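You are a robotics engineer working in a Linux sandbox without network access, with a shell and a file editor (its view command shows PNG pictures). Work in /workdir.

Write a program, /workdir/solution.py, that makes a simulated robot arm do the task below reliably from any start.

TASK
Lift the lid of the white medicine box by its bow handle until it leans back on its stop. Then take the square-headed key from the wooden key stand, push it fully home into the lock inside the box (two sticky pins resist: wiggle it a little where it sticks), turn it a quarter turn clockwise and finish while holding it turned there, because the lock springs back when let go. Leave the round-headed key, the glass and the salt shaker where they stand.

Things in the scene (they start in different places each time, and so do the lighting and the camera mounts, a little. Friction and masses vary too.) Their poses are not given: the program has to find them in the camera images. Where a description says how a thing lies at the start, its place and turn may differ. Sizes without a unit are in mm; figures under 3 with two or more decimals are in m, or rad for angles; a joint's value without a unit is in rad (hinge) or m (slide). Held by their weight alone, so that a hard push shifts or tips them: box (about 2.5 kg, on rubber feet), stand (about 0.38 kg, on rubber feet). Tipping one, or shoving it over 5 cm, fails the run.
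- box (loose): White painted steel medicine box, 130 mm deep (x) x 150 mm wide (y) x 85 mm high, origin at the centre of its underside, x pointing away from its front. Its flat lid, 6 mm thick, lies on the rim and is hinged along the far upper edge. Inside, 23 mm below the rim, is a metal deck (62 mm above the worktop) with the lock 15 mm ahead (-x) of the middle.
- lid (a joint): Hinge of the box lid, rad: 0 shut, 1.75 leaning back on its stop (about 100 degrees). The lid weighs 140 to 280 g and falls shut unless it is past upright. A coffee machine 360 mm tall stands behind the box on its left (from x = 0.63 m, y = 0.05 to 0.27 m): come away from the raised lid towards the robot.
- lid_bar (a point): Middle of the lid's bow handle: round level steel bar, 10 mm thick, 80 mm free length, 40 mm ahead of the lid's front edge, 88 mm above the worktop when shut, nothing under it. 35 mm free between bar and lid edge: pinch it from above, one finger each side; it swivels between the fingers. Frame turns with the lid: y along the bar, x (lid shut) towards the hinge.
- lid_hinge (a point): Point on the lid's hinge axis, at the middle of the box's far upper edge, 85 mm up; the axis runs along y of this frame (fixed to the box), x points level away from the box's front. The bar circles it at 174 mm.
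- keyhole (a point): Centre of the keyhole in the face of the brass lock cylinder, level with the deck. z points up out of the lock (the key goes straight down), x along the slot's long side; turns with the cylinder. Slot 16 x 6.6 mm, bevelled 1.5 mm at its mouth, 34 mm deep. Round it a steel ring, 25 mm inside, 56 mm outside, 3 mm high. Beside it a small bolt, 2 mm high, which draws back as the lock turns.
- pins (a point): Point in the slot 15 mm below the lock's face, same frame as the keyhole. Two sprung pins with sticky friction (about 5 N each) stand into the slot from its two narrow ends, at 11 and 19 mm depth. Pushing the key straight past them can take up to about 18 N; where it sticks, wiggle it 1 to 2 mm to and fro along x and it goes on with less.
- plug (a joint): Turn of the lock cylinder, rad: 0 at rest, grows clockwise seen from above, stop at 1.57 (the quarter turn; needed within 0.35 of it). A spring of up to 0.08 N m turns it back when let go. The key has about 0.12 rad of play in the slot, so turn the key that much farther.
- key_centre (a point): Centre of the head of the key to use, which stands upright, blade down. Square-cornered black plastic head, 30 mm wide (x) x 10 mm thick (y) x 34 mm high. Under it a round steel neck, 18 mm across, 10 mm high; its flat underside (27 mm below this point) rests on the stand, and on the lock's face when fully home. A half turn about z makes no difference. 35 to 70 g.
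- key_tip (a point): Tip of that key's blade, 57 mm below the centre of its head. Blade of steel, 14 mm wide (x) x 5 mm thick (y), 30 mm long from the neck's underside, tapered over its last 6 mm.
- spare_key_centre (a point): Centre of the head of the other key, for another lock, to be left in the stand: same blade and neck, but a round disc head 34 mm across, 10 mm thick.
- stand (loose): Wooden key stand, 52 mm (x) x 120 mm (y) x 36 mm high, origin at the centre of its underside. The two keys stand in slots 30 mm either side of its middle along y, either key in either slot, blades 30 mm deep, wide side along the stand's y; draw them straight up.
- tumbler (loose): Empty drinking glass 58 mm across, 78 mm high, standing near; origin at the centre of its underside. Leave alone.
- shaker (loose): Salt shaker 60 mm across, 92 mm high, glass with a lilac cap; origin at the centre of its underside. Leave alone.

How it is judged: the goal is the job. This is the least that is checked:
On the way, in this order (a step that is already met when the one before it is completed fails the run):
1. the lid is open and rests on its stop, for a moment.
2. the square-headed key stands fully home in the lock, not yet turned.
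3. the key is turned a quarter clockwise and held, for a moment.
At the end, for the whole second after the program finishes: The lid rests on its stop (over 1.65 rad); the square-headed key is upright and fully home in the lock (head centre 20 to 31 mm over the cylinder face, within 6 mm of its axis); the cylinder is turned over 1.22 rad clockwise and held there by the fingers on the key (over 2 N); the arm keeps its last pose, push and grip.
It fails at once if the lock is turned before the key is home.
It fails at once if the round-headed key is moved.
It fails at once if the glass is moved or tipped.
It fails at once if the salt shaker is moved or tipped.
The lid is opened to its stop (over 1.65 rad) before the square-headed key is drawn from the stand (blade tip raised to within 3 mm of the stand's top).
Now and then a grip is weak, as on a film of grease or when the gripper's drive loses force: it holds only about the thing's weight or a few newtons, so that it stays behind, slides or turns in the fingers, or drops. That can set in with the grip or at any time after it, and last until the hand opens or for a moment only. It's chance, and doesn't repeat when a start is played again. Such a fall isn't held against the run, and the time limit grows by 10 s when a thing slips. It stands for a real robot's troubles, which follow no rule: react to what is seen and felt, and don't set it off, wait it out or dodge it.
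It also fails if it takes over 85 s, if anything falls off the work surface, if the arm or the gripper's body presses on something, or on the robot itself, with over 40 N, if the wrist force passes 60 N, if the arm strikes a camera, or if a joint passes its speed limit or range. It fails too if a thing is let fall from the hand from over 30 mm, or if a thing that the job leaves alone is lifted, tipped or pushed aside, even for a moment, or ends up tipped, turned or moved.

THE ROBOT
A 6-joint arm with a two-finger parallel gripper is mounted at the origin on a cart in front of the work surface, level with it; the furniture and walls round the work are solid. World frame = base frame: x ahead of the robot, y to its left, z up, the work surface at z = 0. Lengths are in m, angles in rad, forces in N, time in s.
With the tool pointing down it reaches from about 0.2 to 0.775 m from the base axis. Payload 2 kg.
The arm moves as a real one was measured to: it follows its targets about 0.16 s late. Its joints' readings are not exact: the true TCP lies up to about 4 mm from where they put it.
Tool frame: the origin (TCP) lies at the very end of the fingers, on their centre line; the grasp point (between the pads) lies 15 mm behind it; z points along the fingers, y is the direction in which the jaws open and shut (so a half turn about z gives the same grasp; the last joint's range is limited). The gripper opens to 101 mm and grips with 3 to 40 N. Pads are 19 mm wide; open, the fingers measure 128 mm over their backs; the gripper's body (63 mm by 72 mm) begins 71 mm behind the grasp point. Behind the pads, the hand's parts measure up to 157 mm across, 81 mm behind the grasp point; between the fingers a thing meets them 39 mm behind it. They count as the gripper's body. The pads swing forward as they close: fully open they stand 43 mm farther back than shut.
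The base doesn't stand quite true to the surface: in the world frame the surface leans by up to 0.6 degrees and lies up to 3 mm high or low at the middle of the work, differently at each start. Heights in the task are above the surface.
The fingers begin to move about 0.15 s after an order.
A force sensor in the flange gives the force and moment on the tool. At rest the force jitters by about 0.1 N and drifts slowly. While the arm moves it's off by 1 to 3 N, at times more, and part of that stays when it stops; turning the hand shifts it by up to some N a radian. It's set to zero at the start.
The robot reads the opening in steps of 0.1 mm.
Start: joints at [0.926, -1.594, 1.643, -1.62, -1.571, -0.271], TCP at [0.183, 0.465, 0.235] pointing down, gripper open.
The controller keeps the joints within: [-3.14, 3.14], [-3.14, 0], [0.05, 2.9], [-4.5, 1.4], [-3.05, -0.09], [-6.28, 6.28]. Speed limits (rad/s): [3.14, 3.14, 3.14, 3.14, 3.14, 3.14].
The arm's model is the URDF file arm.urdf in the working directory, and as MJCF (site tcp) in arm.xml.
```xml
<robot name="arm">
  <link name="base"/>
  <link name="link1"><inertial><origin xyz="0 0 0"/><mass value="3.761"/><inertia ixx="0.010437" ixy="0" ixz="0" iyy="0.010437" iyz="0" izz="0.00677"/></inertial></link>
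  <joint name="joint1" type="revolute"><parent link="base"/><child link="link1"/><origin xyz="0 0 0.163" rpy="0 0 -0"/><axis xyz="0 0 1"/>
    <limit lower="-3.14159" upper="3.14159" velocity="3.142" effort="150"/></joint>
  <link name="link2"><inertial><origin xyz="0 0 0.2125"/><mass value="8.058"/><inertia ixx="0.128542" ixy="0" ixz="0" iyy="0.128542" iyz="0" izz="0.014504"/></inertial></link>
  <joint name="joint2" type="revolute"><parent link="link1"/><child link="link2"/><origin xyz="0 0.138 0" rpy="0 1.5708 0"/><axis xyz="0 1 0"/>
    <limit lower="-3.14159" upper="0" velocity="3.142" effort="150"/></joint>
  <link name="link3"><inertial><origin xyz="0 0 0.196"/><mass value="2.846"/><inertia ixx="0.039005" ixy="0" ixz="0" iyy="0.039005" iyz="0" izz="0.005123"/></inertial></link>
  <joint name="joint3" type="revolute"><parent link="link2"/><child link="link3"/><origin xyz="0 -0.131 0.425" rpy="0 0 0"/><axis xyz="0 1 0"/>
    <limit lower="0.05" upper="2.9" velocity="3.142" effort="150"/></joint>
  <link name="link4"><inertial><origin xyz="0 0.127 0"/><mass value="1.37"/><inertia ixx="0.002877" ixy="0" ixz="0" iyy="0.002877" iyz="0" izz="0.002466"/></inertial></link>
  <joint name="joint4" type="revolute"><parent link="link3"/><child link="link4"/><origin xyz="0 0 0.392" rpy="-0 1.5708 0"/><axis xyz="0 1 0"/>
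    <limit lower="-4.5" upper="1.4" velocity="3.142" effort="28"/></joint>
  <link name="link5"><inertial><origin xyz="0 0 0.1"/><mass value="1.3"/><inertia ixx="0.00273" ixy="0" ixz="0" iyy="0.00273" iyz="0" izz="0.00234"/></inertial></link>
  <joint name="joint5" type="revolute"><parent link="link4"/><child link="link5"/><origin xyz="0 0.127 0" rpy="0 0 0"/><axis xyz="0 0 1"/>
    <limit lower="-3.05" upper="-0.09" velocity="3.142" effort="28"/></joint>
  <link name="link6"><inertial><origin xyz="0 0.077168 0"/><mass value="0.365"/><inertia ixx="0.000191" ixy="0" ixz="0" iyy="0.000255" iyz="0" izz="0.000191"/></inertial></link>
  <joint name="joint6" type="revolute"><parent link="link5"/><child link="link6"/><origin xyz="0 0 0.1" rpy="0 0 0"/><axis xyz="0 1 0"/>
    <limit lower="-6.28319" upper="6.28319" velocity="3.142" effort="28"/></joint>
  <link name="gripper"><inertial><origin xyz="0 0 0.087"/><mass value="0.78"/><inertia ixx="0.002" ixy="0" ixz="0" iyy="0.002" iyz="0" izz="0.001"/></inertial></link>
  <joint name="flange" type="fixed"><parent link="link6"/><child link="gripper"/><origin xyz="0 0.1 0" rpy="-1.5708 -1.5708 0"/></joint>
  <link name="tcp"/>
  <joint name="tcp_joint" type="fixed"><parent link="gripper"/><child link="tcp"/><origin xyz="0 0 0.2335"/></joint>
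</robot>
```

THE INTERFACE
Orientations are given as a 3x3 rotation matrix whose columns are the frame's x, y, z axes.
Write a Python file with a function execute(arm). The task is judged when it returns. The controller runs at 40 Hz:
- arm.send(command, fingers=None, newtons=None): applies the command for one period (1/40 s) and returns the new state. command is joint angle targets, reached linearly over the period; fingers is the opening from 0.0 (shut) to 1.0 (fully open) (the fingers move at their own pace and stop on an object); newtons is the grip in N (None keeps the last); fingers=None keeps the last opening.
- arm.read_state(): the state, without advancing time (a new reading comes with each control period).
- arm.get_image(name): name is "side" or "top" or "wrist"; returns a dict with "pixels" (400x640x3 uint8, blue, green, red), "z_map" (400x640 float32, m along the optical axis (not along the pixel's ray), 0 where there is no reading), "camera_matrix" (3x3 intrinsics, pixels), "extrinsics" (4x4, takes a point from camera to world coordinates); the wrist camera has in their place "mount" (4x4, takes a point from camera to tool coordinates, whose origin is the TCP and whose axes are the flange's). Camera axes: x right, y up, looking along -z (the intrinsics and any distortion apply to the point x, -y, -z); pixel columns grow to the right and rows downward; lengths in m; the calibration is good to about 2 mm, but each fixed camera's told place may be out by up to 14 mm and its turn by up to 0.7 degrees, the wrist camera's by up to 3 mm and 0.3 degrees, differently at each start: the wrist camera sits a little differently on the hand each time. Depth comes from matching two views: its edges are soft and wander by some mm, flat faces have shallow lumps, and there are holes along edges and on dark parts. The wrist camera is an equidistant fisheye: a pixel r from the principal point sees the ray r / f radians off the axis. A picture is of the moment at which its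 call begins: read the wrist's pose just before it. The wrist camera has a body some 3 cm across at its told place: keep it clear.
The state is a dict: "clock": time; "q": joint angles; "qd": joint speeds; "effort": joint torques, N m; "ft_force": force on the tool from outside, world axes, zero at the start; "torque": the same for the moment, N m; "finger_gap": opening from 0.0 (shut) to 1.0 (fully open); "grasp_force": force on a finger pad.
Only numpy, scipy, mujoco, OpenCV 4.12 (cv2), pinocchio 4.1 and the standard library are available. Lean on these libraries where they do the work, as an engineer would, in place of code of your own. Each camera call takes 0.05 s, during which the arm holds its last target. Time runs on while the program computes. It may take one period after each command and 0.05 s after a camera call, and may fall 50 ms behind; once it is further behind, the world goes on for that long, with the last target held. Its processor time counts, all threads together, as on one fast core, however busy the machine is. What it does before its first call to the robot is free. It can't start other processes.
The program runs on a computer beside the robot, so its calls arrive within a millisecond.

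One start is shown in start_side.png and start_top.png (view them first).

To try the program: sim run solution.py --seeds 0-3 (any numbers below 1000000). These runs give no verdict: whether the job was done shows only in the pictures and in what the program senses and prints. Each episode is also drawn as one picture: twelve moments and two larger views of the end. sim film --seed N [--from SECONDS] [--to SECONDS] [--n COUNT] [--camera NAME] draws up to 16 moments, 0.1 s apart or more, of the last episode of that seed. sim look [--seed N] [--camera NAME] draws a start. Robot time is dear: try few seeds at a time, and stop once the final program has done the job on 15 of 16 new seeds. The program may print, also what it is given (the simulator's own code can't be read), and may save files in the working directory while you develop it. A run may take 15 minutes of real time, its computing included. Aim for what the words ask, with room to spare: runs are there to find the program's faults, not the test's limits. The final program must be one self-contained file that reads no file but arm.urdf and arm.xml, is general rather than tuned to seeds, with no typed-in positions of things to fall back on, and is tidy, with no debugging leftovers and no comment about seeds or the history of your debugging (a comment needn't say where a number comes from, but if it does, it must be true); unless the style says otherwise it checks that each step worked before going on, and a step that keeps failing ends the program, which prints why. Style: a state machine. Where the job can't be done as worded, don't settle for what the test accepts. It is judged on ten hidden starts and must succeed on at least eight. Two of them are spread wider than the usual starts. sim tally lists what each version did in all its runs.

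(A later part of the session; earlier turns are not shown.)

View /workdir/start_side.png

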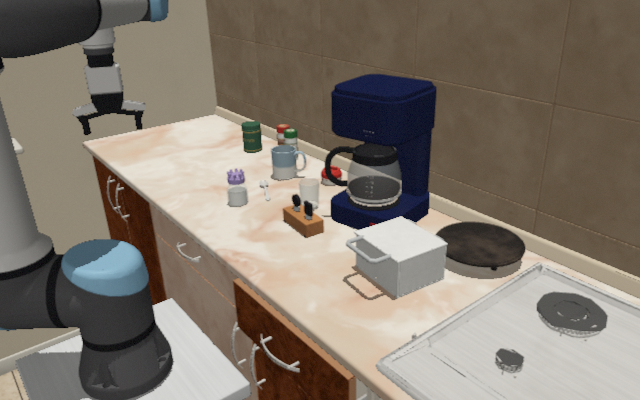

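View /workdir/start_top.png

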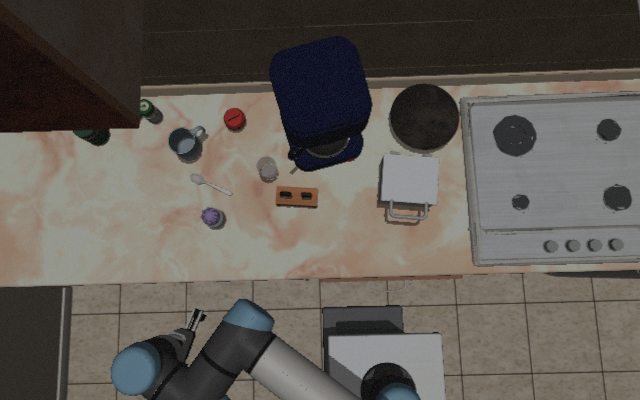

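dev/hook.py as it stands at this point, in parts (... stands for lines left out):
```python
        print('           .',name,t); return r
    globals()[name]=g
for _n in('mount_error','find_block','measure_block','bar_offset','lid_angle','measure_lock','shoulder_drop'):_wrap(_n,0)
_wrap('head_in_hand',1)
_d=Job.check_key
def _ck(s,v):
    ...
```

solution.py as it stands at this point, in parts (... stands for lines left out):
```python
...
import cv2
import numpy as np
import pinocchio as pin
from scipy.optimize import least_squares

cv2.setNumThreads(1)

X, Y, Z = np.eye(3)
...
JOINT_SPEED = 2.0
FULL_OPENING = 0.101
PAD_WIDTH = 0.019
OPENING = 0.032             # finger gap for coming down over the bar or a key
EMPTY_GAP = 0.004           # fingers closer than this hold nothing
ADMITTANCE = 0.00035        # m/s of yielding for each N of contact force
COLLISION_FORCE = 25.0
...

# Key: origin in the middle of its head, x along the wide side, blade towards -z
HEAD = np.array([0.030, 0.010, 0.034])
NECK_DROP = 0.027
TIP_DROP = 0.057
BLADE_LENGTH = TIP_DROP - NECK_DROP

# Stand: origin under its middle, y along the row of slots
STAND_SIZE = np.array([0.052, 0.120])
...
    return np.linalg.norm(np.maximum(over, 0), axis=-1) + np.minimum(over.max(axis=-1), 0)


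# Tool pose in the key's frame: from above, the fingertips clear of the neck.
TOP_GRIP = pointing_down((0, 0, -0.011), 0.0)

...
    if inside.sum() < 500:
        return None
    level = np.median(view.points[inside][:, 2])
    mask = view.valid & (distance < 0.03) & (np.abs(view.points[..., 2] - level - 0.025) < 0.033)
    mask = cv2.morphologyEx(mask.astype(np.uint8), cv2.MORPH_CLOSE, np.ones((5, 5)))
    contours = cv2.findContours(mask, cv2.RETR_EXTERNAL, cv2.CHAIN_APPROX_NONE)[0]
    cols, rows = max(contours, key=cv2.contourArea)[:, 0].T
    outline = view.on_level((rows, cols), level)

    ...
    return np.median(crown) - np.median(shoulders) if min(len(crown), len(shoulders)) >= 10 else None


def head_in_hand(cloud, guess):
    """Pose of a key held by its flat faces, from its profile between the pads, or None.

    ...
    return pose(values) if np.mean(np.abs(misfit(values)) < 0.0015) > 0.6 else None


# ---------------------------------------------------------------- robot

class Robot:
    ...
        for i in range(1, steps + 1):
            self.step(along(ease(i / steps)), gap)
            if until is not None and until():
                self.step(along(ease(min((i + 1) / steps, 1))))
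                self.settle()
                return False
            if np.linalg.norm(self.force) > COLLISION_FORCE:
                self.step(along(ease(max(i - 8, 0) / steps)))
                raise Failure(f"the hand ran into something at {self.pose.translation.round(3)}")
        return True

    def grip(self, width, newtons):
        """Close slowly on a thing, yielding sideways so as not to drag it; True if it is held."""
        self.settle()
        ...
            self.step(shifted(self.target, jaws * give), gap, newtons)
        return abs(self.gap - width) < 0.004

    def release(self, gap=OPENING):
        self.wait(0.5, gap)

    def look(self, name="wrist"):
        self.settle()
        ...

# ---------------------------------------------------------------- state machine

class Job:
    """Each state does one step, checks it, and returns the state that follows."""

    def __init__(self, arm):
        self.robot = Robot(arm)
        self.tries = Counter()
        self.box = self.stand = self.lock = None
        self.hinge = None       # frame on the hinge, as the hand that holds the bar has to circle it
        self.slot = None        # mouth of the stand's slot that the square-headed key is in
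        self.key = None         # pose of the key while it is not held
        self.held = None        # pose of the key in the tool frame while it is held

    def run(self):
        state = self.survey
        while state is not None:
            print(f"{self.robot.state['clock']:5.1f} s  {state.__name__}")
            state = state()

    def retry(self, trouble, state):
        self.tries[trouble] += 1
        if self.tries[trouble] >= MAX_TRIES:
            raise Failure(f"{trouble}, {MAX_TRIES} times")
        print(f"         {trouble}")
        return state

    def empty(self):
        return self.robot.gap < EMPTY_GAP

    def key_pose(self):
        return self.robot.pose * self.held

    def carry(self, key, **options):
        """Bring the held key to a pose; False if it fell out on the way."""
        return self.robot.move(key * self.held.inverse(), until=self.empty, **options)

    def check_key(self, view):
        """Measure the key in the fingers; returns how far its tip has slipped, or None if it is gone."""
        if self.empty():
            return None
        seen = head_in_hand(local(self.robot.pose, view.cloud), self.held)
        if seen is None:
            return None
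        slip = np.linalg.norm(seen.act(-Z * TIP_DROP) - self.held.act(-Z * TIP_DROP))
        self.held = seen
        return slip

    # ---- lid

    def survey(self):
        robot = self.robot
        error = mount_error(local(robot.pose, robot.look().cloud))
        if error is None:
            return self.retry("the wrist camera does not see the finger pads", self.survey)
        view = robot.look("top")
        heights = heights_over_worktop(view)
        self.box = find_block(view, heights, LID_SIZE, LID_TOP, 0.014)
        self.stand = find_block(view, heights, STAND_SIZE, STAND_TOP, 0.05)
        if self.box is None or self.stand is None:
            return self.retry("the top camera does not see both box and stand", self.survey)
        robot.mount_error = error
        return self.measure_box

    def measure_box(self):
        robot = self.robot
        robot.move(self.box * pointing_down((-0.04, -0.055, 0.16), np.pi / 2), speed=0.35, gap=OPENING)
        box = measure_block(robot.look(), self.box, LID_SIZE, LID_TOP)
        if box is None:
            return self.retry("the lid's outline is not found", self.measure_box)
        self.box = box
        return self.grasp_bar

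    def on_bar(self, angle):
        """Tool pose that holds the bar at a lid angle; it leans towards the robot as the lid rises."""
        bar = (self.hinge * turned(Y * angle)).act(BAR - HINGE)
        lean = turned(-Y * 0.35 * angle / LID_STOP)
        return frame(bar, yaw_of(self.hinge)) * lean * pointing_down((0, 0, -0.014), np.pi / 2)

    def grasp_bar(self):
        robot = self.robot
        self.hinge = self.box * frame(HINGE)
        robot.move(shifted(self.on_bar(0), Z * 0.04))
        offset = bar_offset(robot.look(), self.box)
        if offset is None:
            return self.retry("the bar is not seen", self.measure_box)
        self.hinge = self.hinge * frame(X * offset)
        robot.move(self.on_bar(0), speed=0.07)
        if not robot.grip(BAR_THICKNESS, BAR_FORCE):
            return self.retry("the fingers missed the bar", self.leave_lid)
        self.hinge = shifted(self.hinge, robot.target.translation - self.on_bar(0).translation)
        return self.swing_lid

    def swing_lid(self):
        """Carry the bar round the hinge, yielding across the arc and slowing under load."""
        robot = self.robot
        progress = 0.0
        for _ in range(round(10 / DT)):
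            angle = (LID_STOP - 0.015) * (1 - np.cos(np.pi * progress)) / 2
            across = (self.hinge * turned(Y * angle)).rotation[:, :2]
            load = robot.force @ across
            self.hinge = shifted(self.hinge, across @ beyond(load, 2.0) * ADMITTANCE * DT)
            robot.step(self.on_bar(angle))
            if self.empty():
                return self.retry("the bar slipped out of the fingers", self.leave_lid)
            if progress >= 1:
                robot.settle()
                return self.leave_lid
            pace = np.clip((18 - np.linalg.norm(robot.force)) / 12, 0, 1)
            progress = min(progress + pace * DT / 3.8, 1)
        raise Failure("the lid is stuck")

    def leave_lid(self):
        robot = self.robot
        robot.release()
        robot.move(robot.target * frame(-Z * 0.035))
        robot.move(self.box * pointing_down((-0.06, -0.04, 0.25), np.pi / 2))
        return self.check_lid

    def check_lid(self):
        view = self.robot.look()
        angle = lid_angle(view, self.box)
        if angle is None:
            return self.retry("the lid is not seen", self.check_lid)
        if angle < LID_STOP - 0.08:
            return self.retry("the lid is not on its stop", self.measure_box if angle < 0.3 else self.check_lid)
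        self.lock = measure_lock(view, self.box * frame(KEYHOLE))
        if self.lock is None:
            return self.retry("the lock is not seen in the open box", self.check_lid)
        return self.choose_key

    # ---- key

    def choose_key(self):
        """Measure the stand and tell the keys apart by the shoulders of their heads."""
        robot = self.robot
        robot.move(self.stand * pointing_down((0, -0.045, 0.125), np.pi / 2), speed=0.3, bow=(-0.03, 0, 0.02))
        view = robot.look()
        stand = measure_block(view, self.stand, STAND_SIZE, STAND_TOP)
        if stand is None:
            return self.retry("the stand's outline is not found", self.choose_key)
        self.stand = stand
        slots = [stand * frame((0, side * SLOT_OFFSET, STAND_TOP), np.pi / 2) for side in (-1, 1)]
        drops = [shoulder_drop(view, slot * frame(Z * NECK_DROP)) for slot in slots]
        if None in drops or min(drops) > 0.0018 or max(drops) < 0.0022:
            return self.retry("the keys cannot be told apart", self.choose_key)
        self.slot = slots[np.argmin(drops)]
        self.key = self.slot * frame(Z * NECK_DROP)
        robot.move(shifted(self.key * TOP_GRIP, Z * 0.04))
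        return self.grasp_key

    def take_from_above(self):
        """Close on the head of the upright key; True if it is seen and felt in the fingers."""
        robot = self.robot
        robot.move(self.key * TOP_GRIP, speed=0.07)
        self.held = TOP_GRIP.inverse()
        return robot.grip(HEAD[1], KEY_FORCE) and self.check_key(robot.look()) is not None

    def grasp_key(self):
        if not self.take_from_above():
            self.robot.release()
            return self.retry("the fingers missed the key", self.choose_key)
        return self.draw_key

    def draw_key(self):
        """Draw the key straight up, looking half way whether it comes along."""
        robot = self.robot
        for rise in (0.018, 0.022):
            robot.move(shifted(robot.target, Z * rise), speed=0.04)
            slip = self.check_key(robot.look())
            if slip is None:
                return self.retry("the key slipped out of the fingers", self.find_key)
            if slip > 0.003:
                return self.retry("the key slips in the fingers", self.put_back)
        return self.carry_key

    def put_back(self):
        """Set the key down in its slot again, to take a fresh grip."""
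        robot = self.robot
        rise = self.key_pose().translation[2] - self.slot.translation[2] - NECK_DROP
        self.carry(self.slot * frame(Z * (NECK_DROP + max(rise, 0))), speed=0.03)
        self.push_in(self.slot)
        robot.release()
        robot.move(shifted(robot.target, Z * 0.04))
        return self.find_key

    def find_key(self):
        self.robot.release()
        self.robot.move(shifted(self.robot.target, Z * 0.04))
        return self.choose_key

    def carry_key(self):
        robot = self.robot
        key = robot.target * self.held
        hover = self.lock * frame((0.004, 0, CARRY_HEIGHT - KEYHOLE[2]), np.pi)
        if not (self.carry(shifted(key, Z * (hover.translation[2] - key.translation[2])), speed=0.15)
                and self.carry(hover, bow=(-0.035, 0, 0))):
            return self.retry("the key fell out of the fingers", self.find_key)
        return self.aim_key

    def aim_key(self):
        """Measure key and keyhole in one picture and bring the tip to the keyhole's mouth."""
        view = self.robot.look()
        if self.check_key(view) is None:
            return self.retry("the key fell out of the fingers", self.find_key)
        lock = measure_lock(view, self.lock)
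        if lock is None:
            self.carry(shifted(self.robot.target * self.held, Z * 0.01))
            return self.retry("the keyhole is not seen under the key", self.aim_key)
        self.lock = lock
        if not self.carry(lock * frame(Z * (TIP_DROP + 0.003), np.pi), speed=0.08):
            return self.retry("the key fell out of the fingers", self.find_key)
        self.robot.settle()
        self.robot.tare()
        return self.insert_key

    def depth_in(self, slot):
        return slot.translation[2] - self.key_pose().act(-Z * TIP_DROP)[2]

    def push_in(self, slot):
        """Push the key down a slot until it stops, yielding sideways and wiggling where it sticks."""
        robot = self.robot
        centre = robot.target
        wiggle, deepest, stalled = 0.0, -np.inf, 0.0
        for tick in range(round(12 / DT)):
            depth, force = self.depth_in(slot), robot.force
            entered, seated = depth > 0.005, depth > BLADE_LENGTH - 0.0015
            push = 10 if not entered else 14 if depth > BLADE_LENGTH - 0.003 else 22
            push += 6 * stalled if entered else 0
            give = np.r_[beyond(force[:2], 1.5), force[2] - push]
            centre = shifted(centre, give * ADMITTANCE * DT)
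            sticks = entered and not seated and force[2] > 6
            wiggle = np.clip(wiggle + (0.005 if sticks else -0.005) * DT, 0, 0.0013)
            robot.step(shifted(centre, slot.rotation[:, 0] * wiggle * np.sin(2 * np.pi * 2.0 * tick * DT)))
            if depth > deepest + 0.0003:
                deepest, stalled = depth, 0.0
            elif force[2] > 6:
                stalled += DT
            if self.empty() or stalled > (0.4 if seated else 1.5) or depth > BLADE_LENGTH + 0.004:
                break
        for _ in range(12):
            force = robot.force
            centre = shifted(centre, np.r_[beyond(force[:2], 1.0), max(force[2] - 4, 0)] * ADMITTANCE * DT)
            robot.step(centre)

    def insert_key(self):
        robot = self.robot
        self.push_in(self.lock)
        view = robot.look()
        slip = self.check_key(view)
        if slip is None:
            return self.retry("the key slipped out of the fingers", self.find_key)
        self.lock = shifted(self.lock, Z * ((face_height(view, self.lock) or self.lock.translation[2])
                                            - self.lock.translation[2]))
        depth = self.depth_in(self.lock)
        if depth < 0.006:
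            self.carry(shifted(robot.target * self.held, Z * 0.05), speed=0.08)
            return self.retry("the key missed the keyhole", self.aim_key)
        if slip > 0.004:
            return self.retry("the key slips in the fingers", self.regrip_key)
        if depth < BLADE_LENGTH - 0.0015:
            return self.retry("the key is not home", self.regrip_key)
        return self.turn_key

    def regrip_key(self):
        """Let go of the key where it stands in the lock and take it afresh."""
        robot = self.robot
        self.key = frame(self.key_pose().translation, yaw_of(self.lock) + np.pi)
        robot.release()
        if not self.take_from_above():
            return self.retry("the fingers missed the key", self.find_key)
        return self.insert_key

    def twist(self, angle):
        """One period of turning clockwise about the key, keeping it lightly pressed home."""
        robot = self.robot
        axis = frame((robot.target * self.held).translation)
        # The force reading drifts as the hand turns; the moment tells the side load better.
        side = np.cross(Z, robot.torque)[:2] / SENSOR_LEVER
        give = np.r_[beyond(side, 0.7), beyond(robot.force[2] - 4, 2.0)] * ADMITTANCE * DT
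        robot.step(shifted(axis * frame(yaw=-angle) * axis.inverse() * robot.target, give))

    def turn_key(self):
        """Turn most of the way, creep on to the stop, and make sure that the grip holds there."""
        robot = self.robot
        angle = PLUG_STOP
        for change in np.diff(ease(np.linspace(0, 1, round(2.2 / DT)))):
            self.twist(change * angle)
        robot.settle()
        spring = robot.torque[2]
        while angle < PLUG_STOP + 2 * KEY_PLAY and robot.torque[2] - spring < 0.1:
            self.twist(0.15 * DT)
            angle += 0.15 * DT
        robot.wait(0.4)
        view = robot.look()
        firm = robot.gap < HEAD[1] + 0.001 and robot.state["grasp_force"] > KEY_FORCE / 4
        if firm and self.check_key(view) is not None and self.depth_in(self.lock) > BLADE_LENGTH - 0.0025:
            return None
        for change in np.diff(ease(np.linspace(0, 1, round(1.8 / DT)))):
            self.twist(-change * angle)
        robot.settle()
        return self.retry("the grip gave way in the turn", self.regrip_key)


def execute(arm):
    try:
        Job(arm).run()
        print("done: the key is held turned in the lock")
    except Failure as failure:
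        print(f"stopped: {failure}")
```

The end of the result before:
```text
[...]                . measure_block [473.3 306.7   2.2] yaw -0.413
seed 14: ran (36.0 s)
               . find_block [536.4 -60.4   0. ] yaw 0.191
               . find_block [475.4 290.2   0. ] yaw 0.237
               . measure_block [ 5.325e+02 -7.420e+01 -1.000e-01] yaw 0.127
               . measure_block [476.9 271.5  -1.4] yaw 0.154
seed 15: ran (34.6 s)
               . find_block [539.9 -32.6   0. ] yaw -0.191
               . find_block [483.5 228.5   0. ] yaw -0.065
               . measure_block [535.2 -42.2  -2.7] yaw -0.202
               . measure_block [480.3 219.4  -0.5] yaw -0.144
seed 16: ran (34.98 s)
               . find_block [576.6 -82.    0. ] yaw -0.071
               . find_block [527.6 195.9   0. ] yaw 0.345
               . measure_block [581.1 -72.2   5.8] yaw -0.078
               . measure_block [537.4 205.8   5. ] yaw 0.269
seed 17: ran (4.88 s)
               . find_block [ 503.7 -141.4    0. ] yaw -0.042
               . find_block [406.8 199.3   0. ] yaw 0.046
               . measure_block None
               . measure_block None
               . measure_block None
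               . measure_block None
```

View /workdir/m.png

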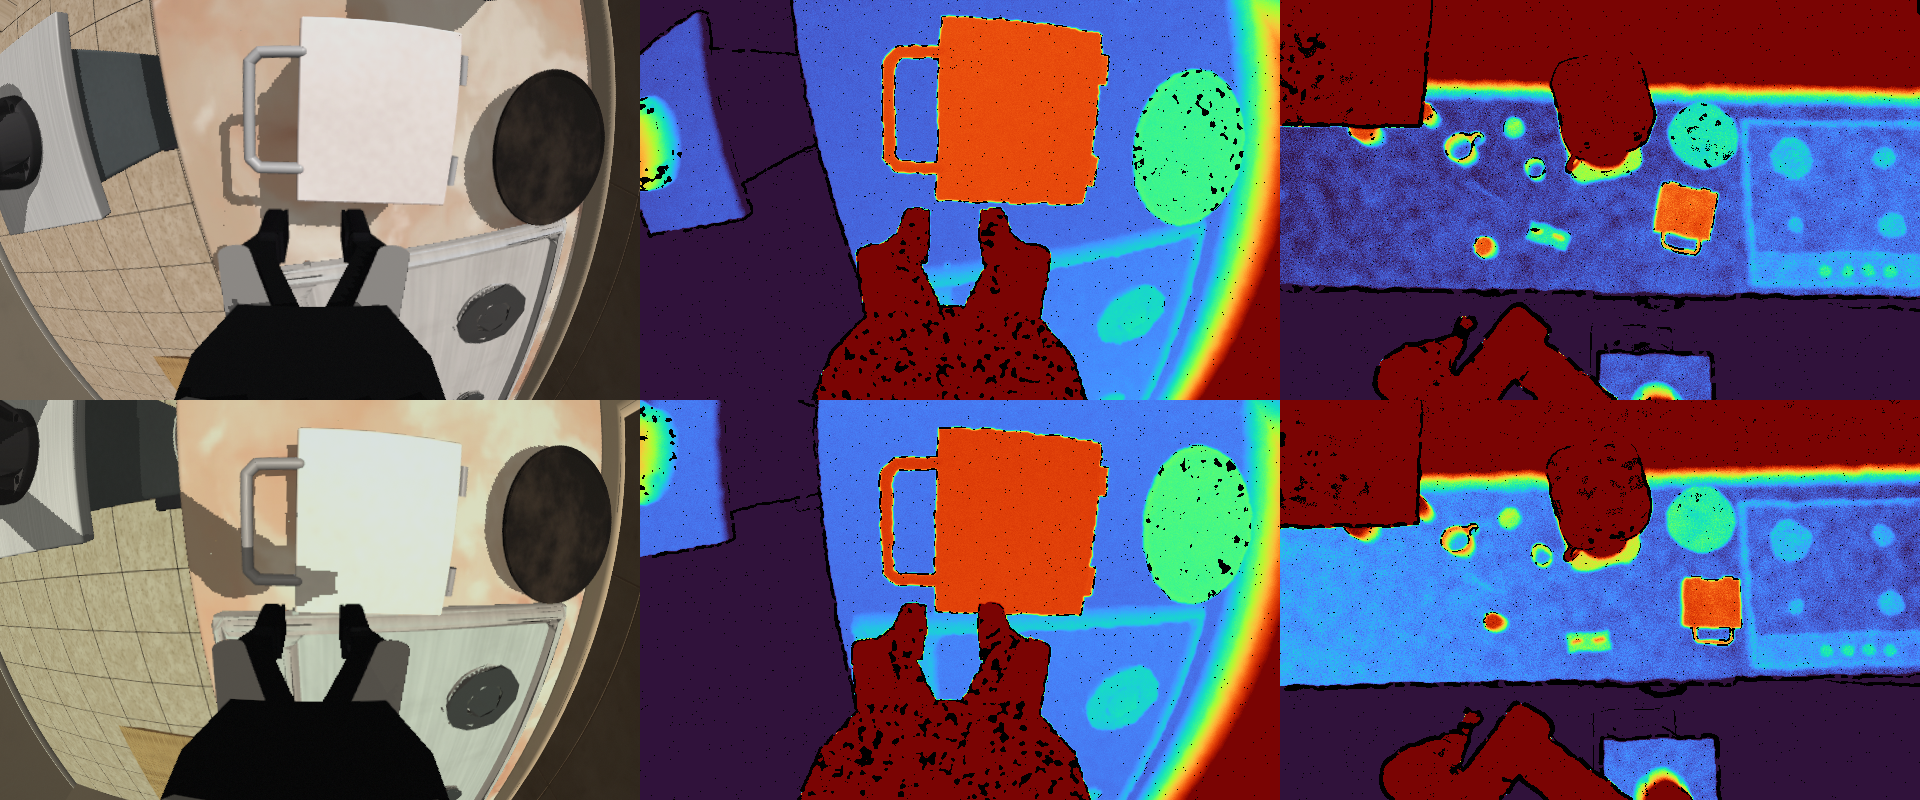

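```bash
cd /workdir; python3 - <<'E'
s=open('solution.py').read()
def rep(a,b):
    global s
    assert s.count(a)==1,(s.count(a),a); s=s.replace(a,b)
rep("from scipy.optimize import least_squares\n","from scipy.optimize import least_squares\nfrom scipy.spatial import cKDTree\n")
rep("OPENING = 0.032             # finger gap for coming down over the bar or a key\n","FINGER_LINK = 0.055         # radius on which the pads swing\nOPENING = 0.032             # finger gap for coming down over the bar or an upright key\n")
rep("NECK_DROP = 0.027\nTIP_DROP = 0.057\nBLADE_LENGTH = TIP_DROP - NECK_DROP\n","NECK_RADIUS = 0.009\nNECK_DROP = 0.027\nTIP_DROP = 0.057\nBLADE_LENGTH = TIP_DROP - NECK_DROP\nBLADE = np.array([0.014, 0.005, BLADE_LENGTH])\n")
rep('''# Tool pose in the key's frame''','''def key_distance(points):
    """Signed distance from points in the key's frame to its head, neck and blade."""
    neck_length = NECK_DROP - HEAD[2] / 2
    radial = np.c_[np.hypot(points[:, 0], points[:, 1]), points[:, 2] + NECK_DROP - neck_length / 2]
    return np.min([box_distance(points, HEAD),
                   box_distance(radial, np.array([2 * NECK_RADIUS, neck_length])),
                   box_distance(points + Z * (TIP_DROP - BLADE_LENGTH / 2), BLADE)], axis=0)


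def lowest_point(key):
    """Height of the lowest point of a lying key."""
    up = key.rotation[2]
    return key.translation[2] - max(np.abs(up) @ HEAD / 2,
                                    up[2] * NECK_DROP + NECK_RADIUS * np.hypot(up[0], up[1]),
                                    up[2] * TIP_DROP + np.abs(up[:2]) @ BLADE[:2] / 4)


def pad_setback(gap):
    """How far behind the TCP the pads end at a finger gap."""
    return FINGER_LINK * (1 - np.sqrt(1 - (gap / (1.025 * FULL_OPENING)) ** 2))


# Tool pose in the key's frame''')
rep("(distance < 0.03)","(distance < 0.04)")
rep('''    contours = cv2.findContours(mask, cv2.RETR_EXTERNAL, cv2.CHAIN_APPROX_NONE)[0]
''','''    # Opening strips off thin parts such as the handle.
    mask = cv2.morphologyEx(mask, cv2.MORPH_OPEN, cv2.getStructuringElement(cv2.MORPH_ELLIPSE, (23, 23)))
    contours = cv2.findContours(mask, cv2.RETR_EXTERNAL, cv2.CHAIN_APPROX_NONE)[0]
    if not contours:
        return None
''')
a=s.index("def head_in_hand");b=s.index("# ---------------------------------------------------------------- robot")
s=s[:a]+'''def key_in_hand(cloud, guess, upright):
    """Pose of the held key from its profile between the pads, or None; all in the tool frame.

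    Of a key held from above only the head is seen well; one held aslant is seen whole.
    """
    x, y, z = cloud.T
    values = np.zeros(3)
    if upright:
        profile = cloud[(np.abs(y) < 0.003) & (np.abs(x) < 0.032) & (z > -0.045) & (z < 0.02)]
    else:
        profile = cloud[np.abs(y) < 0.003]
        profile = profile[key_distance(local(guess, profile)) < 0.012]
    if len(profile) < 150:
        return None
    if upright:
        profile = profile[profile[:, 2] < np.percentile(profile[:, 2], 5) + 0.022]
        values[1] = np.percentile(profile[:, 2], 25) + HEAD[2] / 2 - guess.translation[2]

    def pose(v):
        return pin.SE3(pin.exp3(Y * v[2]) @ guess.rotation, guess.translation + (v[0], 0, v[1]))

    def misfit(v):
        return key_distance(local(pose(v), profile))

    for scale in (0.003, 0.0007):
        values = least_squares(misfit, values, loss="cauchy", f_scale=scale, x_scale=(1, 1, 50)).x
    return pose(values) if np.mean(np.abs(misfit(values)) < 0.0015) > 0.6 else None


def standing_key(view, slot):
    """Pose of a key that stands in a slot at any depth, or None."""
    points = local(slot, view.cloud)
    head = points[(np.abs(points - Z * 0.058) < (0.025, 0.016, 0.020)).all(axis=1)]
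    if len(head) < 100:
        return None
    top = head[head[:, 2] > np.percentile(head[:, 2], 90) - 0.005]
    low, high = np.percentile(top[:, :2], (2, 98), axis=0)
    if np.abs(high - low - HEAD[:2]).max() > 0.008:
        return None
    return slot * frame((*(low + high) / 2, np.median(top[:, 2]) - HEAD[2] / 2))


def fit_lying_key(head, others):
    """Best pose and its misfit for a key lying flat or on edge, given the black and other points."""
    tree = cKDTree(others)
    summit = np.r_[head[:, :2].mean(axis=0), np.percentile(head[:, 2], 60)]
    starts = []
    for axis, lying in ((0, turned(-Y * np.pi / 2)), (1, turned(X * np.pi / 2))):
        up = np.eye(3)[axis]
        spine = np.array([up * NECK_RADIUS - Z * d for d in np.linspace(0.020, 0.025, 10)]
                         + [up * BLADE[axis] / 2 - Z * d for d in np.linspace(0.032, 0.051, 20)])

        def misfit(key, spine=spine):
            along_spine = tree.query(spine @ key.rotation.T + key.translation)[0]
            return np.r_[box_distance(local(key, head), HEAD), along_spine]

        for yaw in np.linspace(0, 2 * np.pi, 24, endpoint=False):
            for pitch in (-0.12, 0.2):
                key = frame(summit - Z * HEAD[axis] / 2, yaw) * lying * turned(np.cross(Z, up) * pitch)
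                starts.append((np.minimum(np.abs(misfit(key)), 0.005).mean(), key, misfit))
    fits = []
    for _, key, misfit in sorted(starts, key=lambda start: start[0])[:5]:
        twist = least_squares(lambda v: misfit(key * pin.exp6(v)), np.zeros(6), loss="cauchy",
                              f_scale=0.002, x_scale=(1, 1, 1, 30, 30, 30), max_nfev=25).x
        key = key * pin.exp6(twist)
        errors = np.minimum(np.abs(misfit(key)), 0.005)
        fits.append((key, max(errors[:len(head)].mean(), errors[len(head):].mean())))
    return min(fits, key=lambda fit: fit[1])


def lying_key(view, spare_key):
    """Pose of a fallen key, found by its black head, or None. The spare key is passed over."""
    height = view.points[..., 2]
    brightness = view.pixels.max(axis=2)
    worktop = view.valid & (np.abs(height) < 0.012)
    black = brightness < 0.33 * np.median(brightness[worktop])
    low = view.valid & (height > -0.012) & (height < RIM + 0.02)
    mask = cv2.morphologyEx((black & (low | ~view.valid)).astype(np.uint8), cv2.MORPH_OPEN, np.ones((3, 3)))
    count, labels = cv2.connectedComponents(mask)
    others = view.points[low & ~black]
    best, least = None, 0.002
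    for label in range(1, count):
        head = view.points[(labels == label) & low]
        if len(head) < 80:
            continue
        centre = np.median(head, axis=0)
        radius = np.percentile(np.linalg.norm(head - centre, axis=1), 90)
        near = others[np.linalg.norm(others - centre, axis=1) < 0.08]
        if not 0.012 < radius < 0.026 or np.linalg.norm(centre - spare_key) < 0.022 or len(near) < 100:
            continue
        key, misfit = fit_lying_key(head[::max(len(head) // 70, 1)], near)
        if misfit < least:
            best, least = key, misfit
    return best


def free_spot(obstacles, around):
    """Place near `around` to lay a key down, with room for the hand to lean over it from the left."""
    steps = np.arange(-0.2, 0.2, 0.01)
    spots = around[:2] + np.dstack(np.meshgrid(steps, steps)).reshape(-1, 2)
    room = np.minimum(cKDTree(obstacles[:, :2]).query(spots)[0], 0.08)
    for spot in spots[np.argsort(0.05 * np.linalg.norm(spots - around[:2], axis=1) - room)[:300]]:
        x, y = (obstacles[:, :2] - spot).T
        if not ((np.abs(x) < 0.07) & (y > 0) & (obstacles[:, 2] > np.maximum(0.75 * y - 0.04, 0))).any():
            return spot
    raise Failure("there is no room to lay the fallen key down")


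'''+s[b:]
rep('''    def grip(self, width, newtons):''','''    def touch_down(self, reach):
        """Go slowly down until something is touched, by `reach` at most; False if nothing is."""
        self.settle()
        self.tare()
        bottom = self.target.translation[2] - reach
        while self.force[2] < 2.5:
            if self.target.translation[2] < bottom:
                return False
            self.step(shifted(self.target, -Z * 0.008 * DT))
        self.step(shifted(self.target, Z * (self.pose.translation[2] - self.target.translation[2])))
        return True

    def grip(self, width, newtons):''')
rep('''    def release(self, gap=OPENING):
        self.wait(0.5, gap)
''','''    def let_go(self):
        """Open the fingers and back out along them."""
        self.wait(0.5, gap=max(OPENING, min(self.gap + 0.018, 0.05)))
        self.move(self.target * frame(-Z * 0.04))
''')
rep('''                self.step(along(ease(min((i + 1) / steps, 1))))
                self.settle()
''','''                for ahead in np.cumsum(np.linspace(0.9, 0.1, 9)):
                    self.step(along(ease(min((i + ahead) / steps, 1))))
''')
a=s.index("class Job:");b=s.index("def execute")
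s=s[:a]+'''class Job:
    """Each state does one step, checks it, and returns the state that follows."""

    def __init__(self, arm):
        self.robot = Robot(arm)
        self.tries = Counter()
        self.box = self.stand = self.lock = None
        self.obstacles = None   # points in the box's frame that are not bare worktop
        self.hinge = None       # frame on the hinge, as the hand that holds the bar has to circle it
        self.slot = None        # mouth of the stand's slot for the square-headed key
        self.spare_key = None   # middle of the round head
        self.key = None         # pose of the key while it is not held
        self.held = None        # pose of the key in the tool frame while it is held
        self.aslant = False     # whether it is held other than from above its head

    def run(self):
        state = self.survey
        while state is not None:
            print(f"{self.robot.state['clock']:5.1f} s  {state.__name__}")
            state = state()

    def retry(self, trouble, state):
        self.tries[trouble] += 1
        if self.tries[trouble] >= MAX_TRIES:
            raise Failure(f"{trouble}, {MAX_TRIES} times")
        print(f"         {trouble}")
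        return state

    def look_from(self, pose, **options):
        """Take a wrist picture; after any trouble the viewpoint differs a little each time."""
        count = sum(self.tries.values())
        aside = 0.01 * min(count, 1) * np.array([np.cos(2.4 * count), np.sin(2.4 * count), 0])
        self.robot.move(shifted(pose, aside), gap=OPENING, **options)
        return self.robot.look()

    def empty(self):
        return self.robot.gap < EMPTY_GAP

    # ---- the lid

    def survey(self):
        robot = self.robot
        error = mount_error(local(robot.pose, robot.look().cloud))
        if error is None:
            return self.retry("the wrist camera does not see the finger pads", self.survey)
        view = robot.look("top")
        heights = heights_over_worktop(view)
        self.box = find_block(view, heights, LID_SIZE, LID_TOP, 0.014)
        self.stand = find_block(view, heights, STAND_SIZE, STAND_TOP, 0.05)
        if self.box is None or self.stand is None:
            return self.retry("the top camera does not see both box and stand", self.survey)
        robot.mount_error = error
        self.obstacles = worktop_obstacles(view, heights, self.box)
        return self.measure_box

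    def measure_box(self):
        view = self.look_from(self.box * pointing_down((-0.04, -0.06, 0.16), np.pi / 2), speed=0.35)
        box = measure_block(view, self.box, LID_SIZE, LID_TOP)
        if box is None:
            return self.retry("the lid's outline is not found", self.measure_box)
        self.box = box
        return self.grasp_bar

    def on_bar(self, angle):
        """Tool pose that holds the bar at a lid angle; it leans towards the robot as the lid rises."""
        bar = (self.hinge * turned(Y * angle)).act(BAR - HINGE)
        lean = turned(-Y * 0.35 * angle / LID_STOP)
        return frame(bar, yaw_of(self.hinge)) * lean * pointing_down((0, 0, -0.014), np.pi / 2)

    def grasp_bar(self):
        robot = self.robot
        self.hinge = self.box * frame(HINGE)
        robot.move(shifted(self.on_bar(0), Z * 0.04))
        offset = bar_offset(robot.look(), self.box)
        if offset is None:
            return self.retry("the bar is not seen", self.measure_box)
        self.hinge = self.hinge * frame(X * offset)
        robot.move(self.on_bar(0), speed=0.07)
        if not robot.grip(BAR_THICKNESS, BAR_FORCE):
            return self.retry("the fingers missed the bar", self.leave_lid)
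        self.hinge = shifted(self.hinge, robot.target.translation - self.on_bar(0).translation)
        return self.swing_lid

    def swing_lid(self):
        """Carry the bar round the hinge, yielding across the arc and slowing under load."""
        robot = self.robot
        progress = 0.0
        for _ in range(round(12 / DT)):
            angle = (LID_STOP - 0.015) * (1 - np.cos(np.pi * progress)) / 2
            across = (self.hinge * turned(Y * angle)).rotation[:, :2]
            self.hinge = shifted(self.hinge, across @ beyond(robot.force @ across, 2.0) * ADMITTANCE * DT)
            robot.step(self.on_bar(angle))
            if self.empty():
                return self.retry("the bar slipped out of the fingers", self.leave_lid)
            if progress >= 1:
                robot.settle()
                return self.leave_lid
            pace = np.clip((18 - np.linalg.norm(robot.force)) / 12, 0, 1)
            progress = min(progress + pace * DT / 3.8, 1)
        raise Failure("the lid is stuck")

    def leave_lid(self):
        self.robot.let_go()
        return self.check_lid

    def check_lid(self):
        view = self.look_from(self.box * pointing_down((-0.06, -0.04, 0.26), np.pi / 2))
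        angle = lid_angle(view, self.box)
        if angle is None:
            return self.retry("the lid is not seen", self.check_lid)
        if angle < LID_STOP - 0.1:
            return self.retry("the lid is not on its stop", self.measure_box if angle < 0.3 else self.check_lid)
        self.lock = measure_lock(view, self.box * frame(KEYHOLE))
        if self.lock is None:
            return self.retry("the lock is not seen in the open box", self.check_lid)
        return self.choose_key

    # ---- handling the key

    def key_pose(self):
        return self.robot.pose * self.held

    def depth_in(self, slot):
        return slot.translation[2] - self.key_pose().act(-Z * TIP_DROP)[2]

    def carry(self, key, **options):
        """Bring the held key to a pose; False if it fell out on the way."""
        return self.robot.move(key * self.held.inverse(), until=self.empty, **options)

    def lift_to(self, height, speed=0.15):
        key = self.robot.target * self.held
        return self.carry(shifted(key, Z * (height - key.translation[2])), speed=speed)

    def over(self, slot, depth):
        """Upright pose of the held key at a depth in a slot, turned so as to keep the hand clear."""
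        keys = [slot * frame(Z * (TIP_DROP - depth), yaw) for yaw in (0, np.pi)]
        if self.aslant:     # lean away from the lid and from the coffee machine
            return max(keys, key=lambda key: (key * self.held.inverse()).rotation[:, 2] @ (X + Y))
        return max(keys, key=lambda key: (key * self.held.inverse()).rotation[:, 0] @ (Y / 2 - X))

    def check_key(self, view):
        """Measure the key in the fingers; returns how far its tip has slipped, or None if it is gone."""
        if self.empty():
            return None
        seen = key_in_hand(local(self.robot.pose, view.cloud), self.held, not self.aslant)
        if seen is None:
            return None
        slip = np.linalg.norm(seen.act(-Z * TIP_DROP) - self.held.act(-Z * TIP_DROP))
        self.held = seen if slip > 0.0015 else pin.SE3.Interpolate(self.held, seen, 0.5)
        return slip

    def take_from_above(self):
        """Close on the head of the upright key; True if it is felt and seen in the fingers."""
        robot = self.robot
        robot.move(shifted(self.key * TOP_GRIP, Z * 0.04))
        robot.move(self.key * TOP_GRIP, speed=0.07)
        self.held, self.aslant = TOP_GRIP.inverse(), False
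        if robot.grip(HEAD[1], KEY_FORCE) and self.check_key(robot.look()) is not None:
            return True
        robot.let_go()
        return False

    def push_in(self, slot):
        """Push the key down a slot until it stops, yielding sideways and wiggling where it sticks."""
        robot = self.robot
        centre = robot.target
        wiggle, deepest, stalled = 0.0, -np.inf, 0.0
        for tick in range(round(12 / DT)):
            depth, force = self.depth_in(slot), robot.force
            entered, seated = depth > 0.005, depth > BLADE_LENGTH - 0.0015
            push = 11 if not entered else 6 * stalled + (14 if depth > BLADE_LENGTH - 0.003 else 22)
            centre = shifted(centre, np.r_[beyond(force[:2], 1.5), force[2] - push] * ADMITTANCE * DT)
            sticks = entered and not seated and force[2] > 6
            wiggle = np.clip(wiggle + (0.005 if sticks else -0.005) * DT, 0, 0.0013)
            robot.step(shifted(centre, slot.rotation[:, 0] * wiggle * np.sin(2 * np.pi * 2.0 * tick * DT)))
            if depth > deepest + 0.0003:
                deepest, stalled = depth, 0.0
            elif force[2] > 6:
                stalled += DT
            if self.empty() or stalled > (0.4 if seated else 1.5) or depth > BLADE_LENGTH + 0.004:
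                break
        for _ in range(12):
            force = robot.force
            centre = shifted(centre, np.r_[beyond(force[:2], 1.0), max(force[2] - 4, 0)] * ADMITTANCE * DT)
            robot.step(centre)

    def twist(self, angle):
        """One period of turning clockwise about the key, keeping it lightly pressed home."""
        robot = self.robot
        axis = frame((robot.target * self.held).translation)
        # The force reading drifts as the hand turns; the moment tells the side load better.
        side = np.cross(Z, robot.torque)[:2] / SENSOR_LEVER
        give = np.r_[beyond(side, 0.7), beyond(robot.force[2] - 4, 2.0)] * ADMITTANCE * DT
        robot.step(shifted(axis * frame(yaw=-angle) * axis.inverse() * robot.target, give))

    # ---- from the stand into the lock

    def choose_key(self):
        """Measure the stand and tell the keys apart by the shoulders of their heads."""
        view = self.look_from(self.stand * pointing_down((0, -0.05, 0.125), np.pi / 2), bow=(-0.03, 0, 0.02))
        stand = measure_block(view, self.stand, STAND_SIZE, STAND_TOP)
        if stand is None:
            return self.retry("the stand's outline is not found", self.choose_key)
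        self.stand = stand
        slots = [stand * frame((0, side * SLOT_OFFSET, STAND_TOP), np.pi / 2) for side in (-1, 1)]
        drops = [shoulder_drop(view, slot * frame(Z * NECK_DROP)) for slot in slots]
        if None in drops or min(drops) > 0.0018 or max(drops) < 0.0022:
            return self.retry("the keys cannot be told apart", self.choose_key)
        self.slot = slots[np.argmin(drops)]
        self.spare_key = slots[np.argmax(drops)].act(Z * NECK_DROP)
        self.key = self.slot * frame(Z * NECK_DROP)
        return self.grasp_key

    def grasp_key(self):
        if not self.take_from_above():
            return self.retry("the fingers missed the key", self.find_key)
        return self.draw_key

    def draw_key(self):
        """Draw the key straight up, looking half way whether it comes along."""
        for rise in (0.016, BLADE_LENGTH + 0.008):
            self.lift_to(self.slot.translation[2] + NECK_DROP + rise, speed=0.04)
            slip = self.check_key(self.robot.look())
            if slip is None:
                return self.retry("the key slipped out of the fingers", self.find_key)
            if slip > 0.003:
                return self.retry("the key slips in the fingers", self.put_back)
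        return self.carry_key

    def put_back(self):
        """Set the key down in its slot again, to take a fresh grip."""
        depth = self.depth_in(self.slot)
        if depth < BLADE_LENGTH - 0.005:
            self.carry(self.over(self.slot, depth), speed=0.03)
            self.push_in(self.slot)
            if self.check_key(self.robot.look()) is not None and self.depth_in(self.slot) < 0.006:
                return self.retry("the key does not go back into the stand", self.carry_key)
        self.robot.let_go()
        return self.find_key

    def carry_key(self):
        hover = self.over(self.lock, KEYHOLE[2] + TIP_DROP - CARRY_HEIGHT)
        hover = shifted(hover, self.lock.rotation[:, 0] * 0.004)
        if not (self.lift_to(hover.translation[2]) and self.carry(hover, bow=(-0.035, 0, 0))):
            return self.retry("the key fell out of the fingers", self.find_key)
        return self.aim_key

    def aim_key(self):
        """Measure key and keyhole in one picture and bring the tip to the keyhole's mouth."""
        robot = self.robot
        view = robot.look()
        if self.check_key(view) is None:
            return self.retry("the key fell out of the fingers", self.find_key)
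        lock = measure_lock(view, self.lock)
        if lock is None:
            self.lift_to(self.key_pose().translation[2] + 0.015)
            return self.retry("the keyhole is not seen under the key", self.aim_key)
        self.lock = lock
        aside = (0, 0.002, -0.002, 0)[self.tries["the key missed the keyhole"]]
        if not self.carry(self.over(lock * frame(Y * aside), -0.003), speed=0.08):
            return self.retry("the key fell out of the fingers", self.find_key)
        robot.settle()
        robot.tare()
        return self.insert_key

    def insert_key(self):
        """Push, then measure the head's height over the lock: only a key that is home may be turned."""
        self.push_in(self.lock)
        view = self.robot.look()
        slip = self.check_key(view)
        if slip is None:
            return self.retry("the key slipped out of the fingers", self.find_key)
        face = face_height(view, self.lock)
        if face is not None:
            self.lock = shifted(self.lock, Z * (face - self.lock.translation[2]))
        depth = self.depth_in(self.lock)
        if depth < 0.008 and slip > 0.004:
            self.carry(self.over(self.lock, depth), speed=0.03)
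            return self.retry("the key slides back in the fingers", self.insert_key)
        if depth < 0.008:
            self.lift_to(self.lock.translation[2] - KEYHOLE[2] + CARRY_HEIGHT, speed=0.08)
            return self.retry("the key missed the keyhole", self.aim_key)
        if slip > 0.004:
            return self.retry("the key slips in the fingers", self.leave_key)
        if self.aslant or self.robot.target.rotation[2, 2] > -0.99:
            return self.retry("the key is held too aslant to be turned", self.leave_key)
        if depth < BLADE_LENGTH - 0.0015:
            return self.retry("the key is not home", self.leave_key)
        return self.turn_key

    def turn_key(self):
        """Turn most of the way, creep on to the stop, and make sure that the grip holds there."""
        robot = self.robot
        angle = PLUG_STOP
        for change in np.diff(ease(np.linspace(0, 1, round(2.2 / DT)))):
            self.twist(change * angle)
        robot.settle()
        spring = robot.torque[2]
        while angle < PLUG_STOP + 3 * KEY_PLAY and robot.torque[2] - spring < 0.08:
            self.twist(0.18 * DT)
            angle += 0.18 * DT
        robot.wait(0.3)
        home = self.check_key(robot.look()) is not None and self.depth_in(self.lock) > BLADE_LENGTH - 0.0025
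        robot.step()
        firm = robot.gap < HEAD[1] + 0.001 and robot.state["grasp_force"] > KEY_FORCE / 4
        if home and firm and robot.torque[2] - spring > 0.04:
            return None
        for change in np.diff(ease(np.linspace(0, 1, round(1.8 / DT)))):
            self.twist(-change * angle)
        robot.settle()
        return self.retry("the key is not held firmly at the lock's stop", self.leave_key)

    # ---- taking the key again after a slip or a fall

    def leave_key(self):
        """Let go of the key where it stands in the lock."""
        self.robot.let_go()
        return self.find_key

    def regrasp_in_lock(self):
        if not self.take_from_above():
            return self.retry("the fingers missed the key", self.find_key)
        if self.key_pose().rotation[2, 2] < 0.998:
            self.carry(self.over(self.lock, self.depth_in(self.lock)), speed=0.02)
        return self.insert_key

    def find_key(self):
        """Look for the key in the stand, in the lock and lying about, the nearest place first."""
        robot = self.robot
        if self.held is not None and robot.state["grasp_force"] > 1 and not self.empty():
            robot.touch_down(robot.target.translation[2])
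            robot.let_go()
        start = robot.target.translation.copy()
        robot.move(shifted(robot.target, Z * max(0.17 - start[2], 0)), gap=OPENING)
        between = (self.slot.translation + self.lock.translation) / 2
        viewpoints = [self.slot * pointing_down((-0.03, 0, 0.135), 0),
                      self.lock * pointing_down((0.015, 0, 0.11), np.pi),
                      pointing_down((between[0] - 0.03, between[1], 0.2), np.pi)]
        for viewpoint in sorted(viewpoints, key=lambda pose: np.linalg.norm((pose.translation - start)[:2])):
            view = self.look_from(viewpoint)
            for slot, state in ((self.slot, self.grasp_key), (self.lock * frame(yaw=np.pi), self.regrasp_in_lock)):
                if np.linalg.norm((viewpoint.translation - slot.translation)[:2]) < 0.04:
                    self.key = standing_key(view, slot)
                    if self.key is not None:
                        return state
            self.key = lying_key(view, self.spare_key)
            if self.key is not None:
                return self.measure_fallen_key
        return self.retry("the key is not found", self.find_key)

    def spot(self):
        obstacles = self.obstacles @ self.box.rotation.T + self.box.translation
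        return free_spot(obstacles, (self.slot.translation + self.lock.translation) / 2)

    def hand_over_fallen_key(self):
        """Upright hand with its jaws across the key and its camera on the robot's side."""
        blade = -self.key.rotation[:, 2]
        yaw = np.arctan2(blade[1], blade[0])
        return pointing_down(self.key.act(-Z * 0.006), yaw if blade[0] < 0 else yaw + np.pi)

    def measure_fallen_key(self):
        """Look at the key from close by; it can be stood up only from a free place, blade to the right."""
        place = self.key.translation
        view = self.look_from(pointing_down((place[0] + 0.01, place[1], max(place[2] + 0.08, 0.125)), np.pi))
        self.key = lying_key(view, self.spare_key)
        if self.key is None:
            return self.retry("the fallen key is not seen from close by", self.find_key)
        if np.linalg.norm((self.key.translation - self.spare_key)[:2]) < 0.05:
            raise Failure("the fallen key lies too close to the round-headed one")
        ready = np.linalg.norm(self.key.translation[:2] - self.spot()) < 0.025 and self.key.rotation[1, 2] > 0.93
        return self.pick_aslant if ready else self.move_fallen_key

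    def take_fallen_key(self, hand):
        """Come down in this pose until the fingertips touch what the key lies on, and close."""
        robot = self.robot
        width = HEAD[np.argmax(np.abs(hand.rotation[:, 1] @ self.key.rotation[:, :2]))]
        gap = width + 0.016
        fingers = hand.rotation[:, 2]
        hand = shifted(hand, fingers * pad_setback(width))
        pad_bottom = (hand.translation[2] - fingers[2] * pad_setback(gap)
                      - abs(hand.rotation[2, 0]) * PAD_WIDTH / 2)
        hand = shifted(hand, Z * (lowest_point(self.key) + 0.006 - pad_bottom))
        robot.move(shifted(hand, Z * (0.12 - hand.translation[2])), gap=gap)
        robot.settle()
        robot.tare()
        if not robot.move(hand, speed=0.06, until=lambda: np.linalg.norm(robot.force) > 6):
            return False
        robot.touch_down(0.012)
        robot.move(shifted(robot.target, Z * (0.001 - fingers[2] * (pad_setback(gap) - pad_setback(width)))))
        if not robot.grip(width, KEY_FORCE):
            robot.let_go()
            return False
        self.held, self.aslant = robot.pose.inverse() * self.key, True
        return True

    def move_fallen_key(self):
        """Lay the key on a free place with its blade pointing to the robot's right."""
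        robot = self.robot
        if not self.take_fallen_key(self.hand_over_fallen_key()):
            return self.retry("the fingers missed the fallen key", self.find_key)
        blade = -self.key.rotation[:, 2]
        key = frame(yaw=-np.pi / 2 - np.arctan2(blade[1], blade[0])) * self.key
        key = pin.SE3(key.rotation, np.r_[self.spot(), RIM + 0.04])
        worktop = self.box.translation[2]
        if not (self.lift_to(RIM + 0.04) and self.carry(key)
                and self.lift_to(RIM + 0.04 - lowest_point(key) + worktop + 0.008, speed=0.1)):
            return self.retry("the key fell out of the fingers", self.find_key)
        robot.touch_down(0.02)
        self.key = self.key_pose()
        robot.let_go()
        robot.move(shifted(robot.target, Z * 0.06))
        return self.retry("the fallen key had to be moved", self.measure_fallen_key)

    def pick_aslant(self):
        """Take the key half way between along and across it, so that the hand can stand it upright."""
        blade = -self.key.rotation[:, 2]
        hand = pointing_down(self.key.act(-Z * 0.006), np.arctan2(blade[1], blade[0]))
        if not self.take_fallen_key(hand * turned(Y * (np.pi / 4 + np.arcsin(blade[2])))):
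            return self.retry("the fingers missed the fallen key", self.find_key)
        # The jaws have centred and squared the key.
        axis = self.held.rotation[:, 2] * (1, 0, 1)
        axis /= np.linalg.norm(axis)
        across = Y if abs(self.held.rotation[1, 0]) > 0.7 else np.cross(Y, axis)
        self.held = pin.SE3(np.c_[across, np.cross(axis, across), axis], self.held.translation * (1, 0, 1))
        if not self.lift_to(0.06) or self.check_key(self.robot.look()) is None:
            return self.retry("the key slipped out of the fingers", self.find_key)
        return self.carry_key


'''+s[b:]
rep('''def free_spot(''','''def worktop_obstacles(view, heights, box):
    """Points, in the box's frame, of what stands on the worktop and of the drop beyond its edge."""
    raised = cv2.morphologyEx((heights > 0.012).astype(np.uint8), cv2.MORPH_OPEN, np.ones((2, 2))) > 0
    points = local(box, np.c_[view.points[raised][:, :2], heights[raised]])
    handle = (np.abs(points - BAR) < (0.035, 0.065, np.inf)).all(axis=1)
    drop = view.valid & (view.points[..., 2] < -0.05) & (view.rays[..., 2] < 0)
    return np.r_[points[~handle & np.isfinite(points[:, 2])], local(box, view.on_level(drop, 0.0)[::3]) - Z]


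def free_spot(''')
open('solution.py','w').write(s)
h=open('dev/hook.py').read().replace("_wrap('head_in_hand',1)","""_wrap('key_in_hand',1);_wrap('free_spot',0);_wrap('standing_key',0)
_fl=fit_lying_key
def fit_lying_key(h,o):
    k,m=_fl(h,o);print('           . fit_lying',(k.translation*1e3).round(1),'blade',-k.rotation[:,2].round(2),'up',k.rotation[2].round(2),'misfit %.2f low %.1f'%(m*1e3,lowest_point(k)*1e3));return k,m""")
open('dev/hook.py','w').write(h)
E
cat > dev/off.py <<'E'
exec(open('dev/replay.py').read())
import time
rows=[]
for f in sorted(glob.glob('data/r_*')):
    D,e=load(f);I=D['ims'];t=view(I[1]);h=heights_over_worktop(t);b0=find_block(t,h,LID_SIZE,LID_TOP,.014);st=find_block(t,h,STAND_SIZE,STAND_TOP,.05)
    b=measure_block(view(I[2],e),b0,LID_SIZE,LID_TOP);ob=worktop_obstacles(t,h,b0)@b.rotation.T+b.translation
    t0=time.process_time();sp=free_spot(ob,(b.translation+st.translation)/2)
    print(f,b.translation,round(yaw_of(b),3),st.translation[:2],'spot',sp,cKDTree(ob[:,:2]).query(sp)[0].round(3),round(time.process_time()-t0,2))
    if len(I)>8:
        s=measure_block(view(I[5],e),st,STAND_SIZE,STAND_TOP);print('    stand',s.translation,round(yaw_of(s),3))
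        L=D['log'];r=Robot(Fake(I[0]));y=np.unwrap([yaw_of(r.forward(l['q'])) for l in L]);n=np.argmax(y)
        T=np.array([l['torque'] for l in L]);F=np.array([l['ft_force'] for l in L])
        print('    turn',(y[n]-y[-1]).round(3),'Tz',T[-1,2]-T[-80,2],'side',np.abs(T[-190:,:2]).max(0),T[-1],'Fz',F[-1,2].round(1), 'gap',L[-1]['finger_gap']*101)
        for k in(5,7,9):print('    lying',lying_key(view(I[k],e),np.zeros(3)) is not None,end='')
        print()
E
python3 dev/off.py
```

```text
Traceback (most recent call last):
  File "/workdir/dev/off.py", line 8, in <module>
    print(f,b.translation,round(yaw_of(b),3),st.translation[:2],'spot',sp,cKDTree(ob[:,:2]).query(sp)[0].round(3),round(time.process_time()-t0,2))
                                                                          ^^^^^^^^^^^^^^^^^^^^^^^^^^^^^^^^^^^^
AttributeError: 'float' object has no attribute 'round'
```

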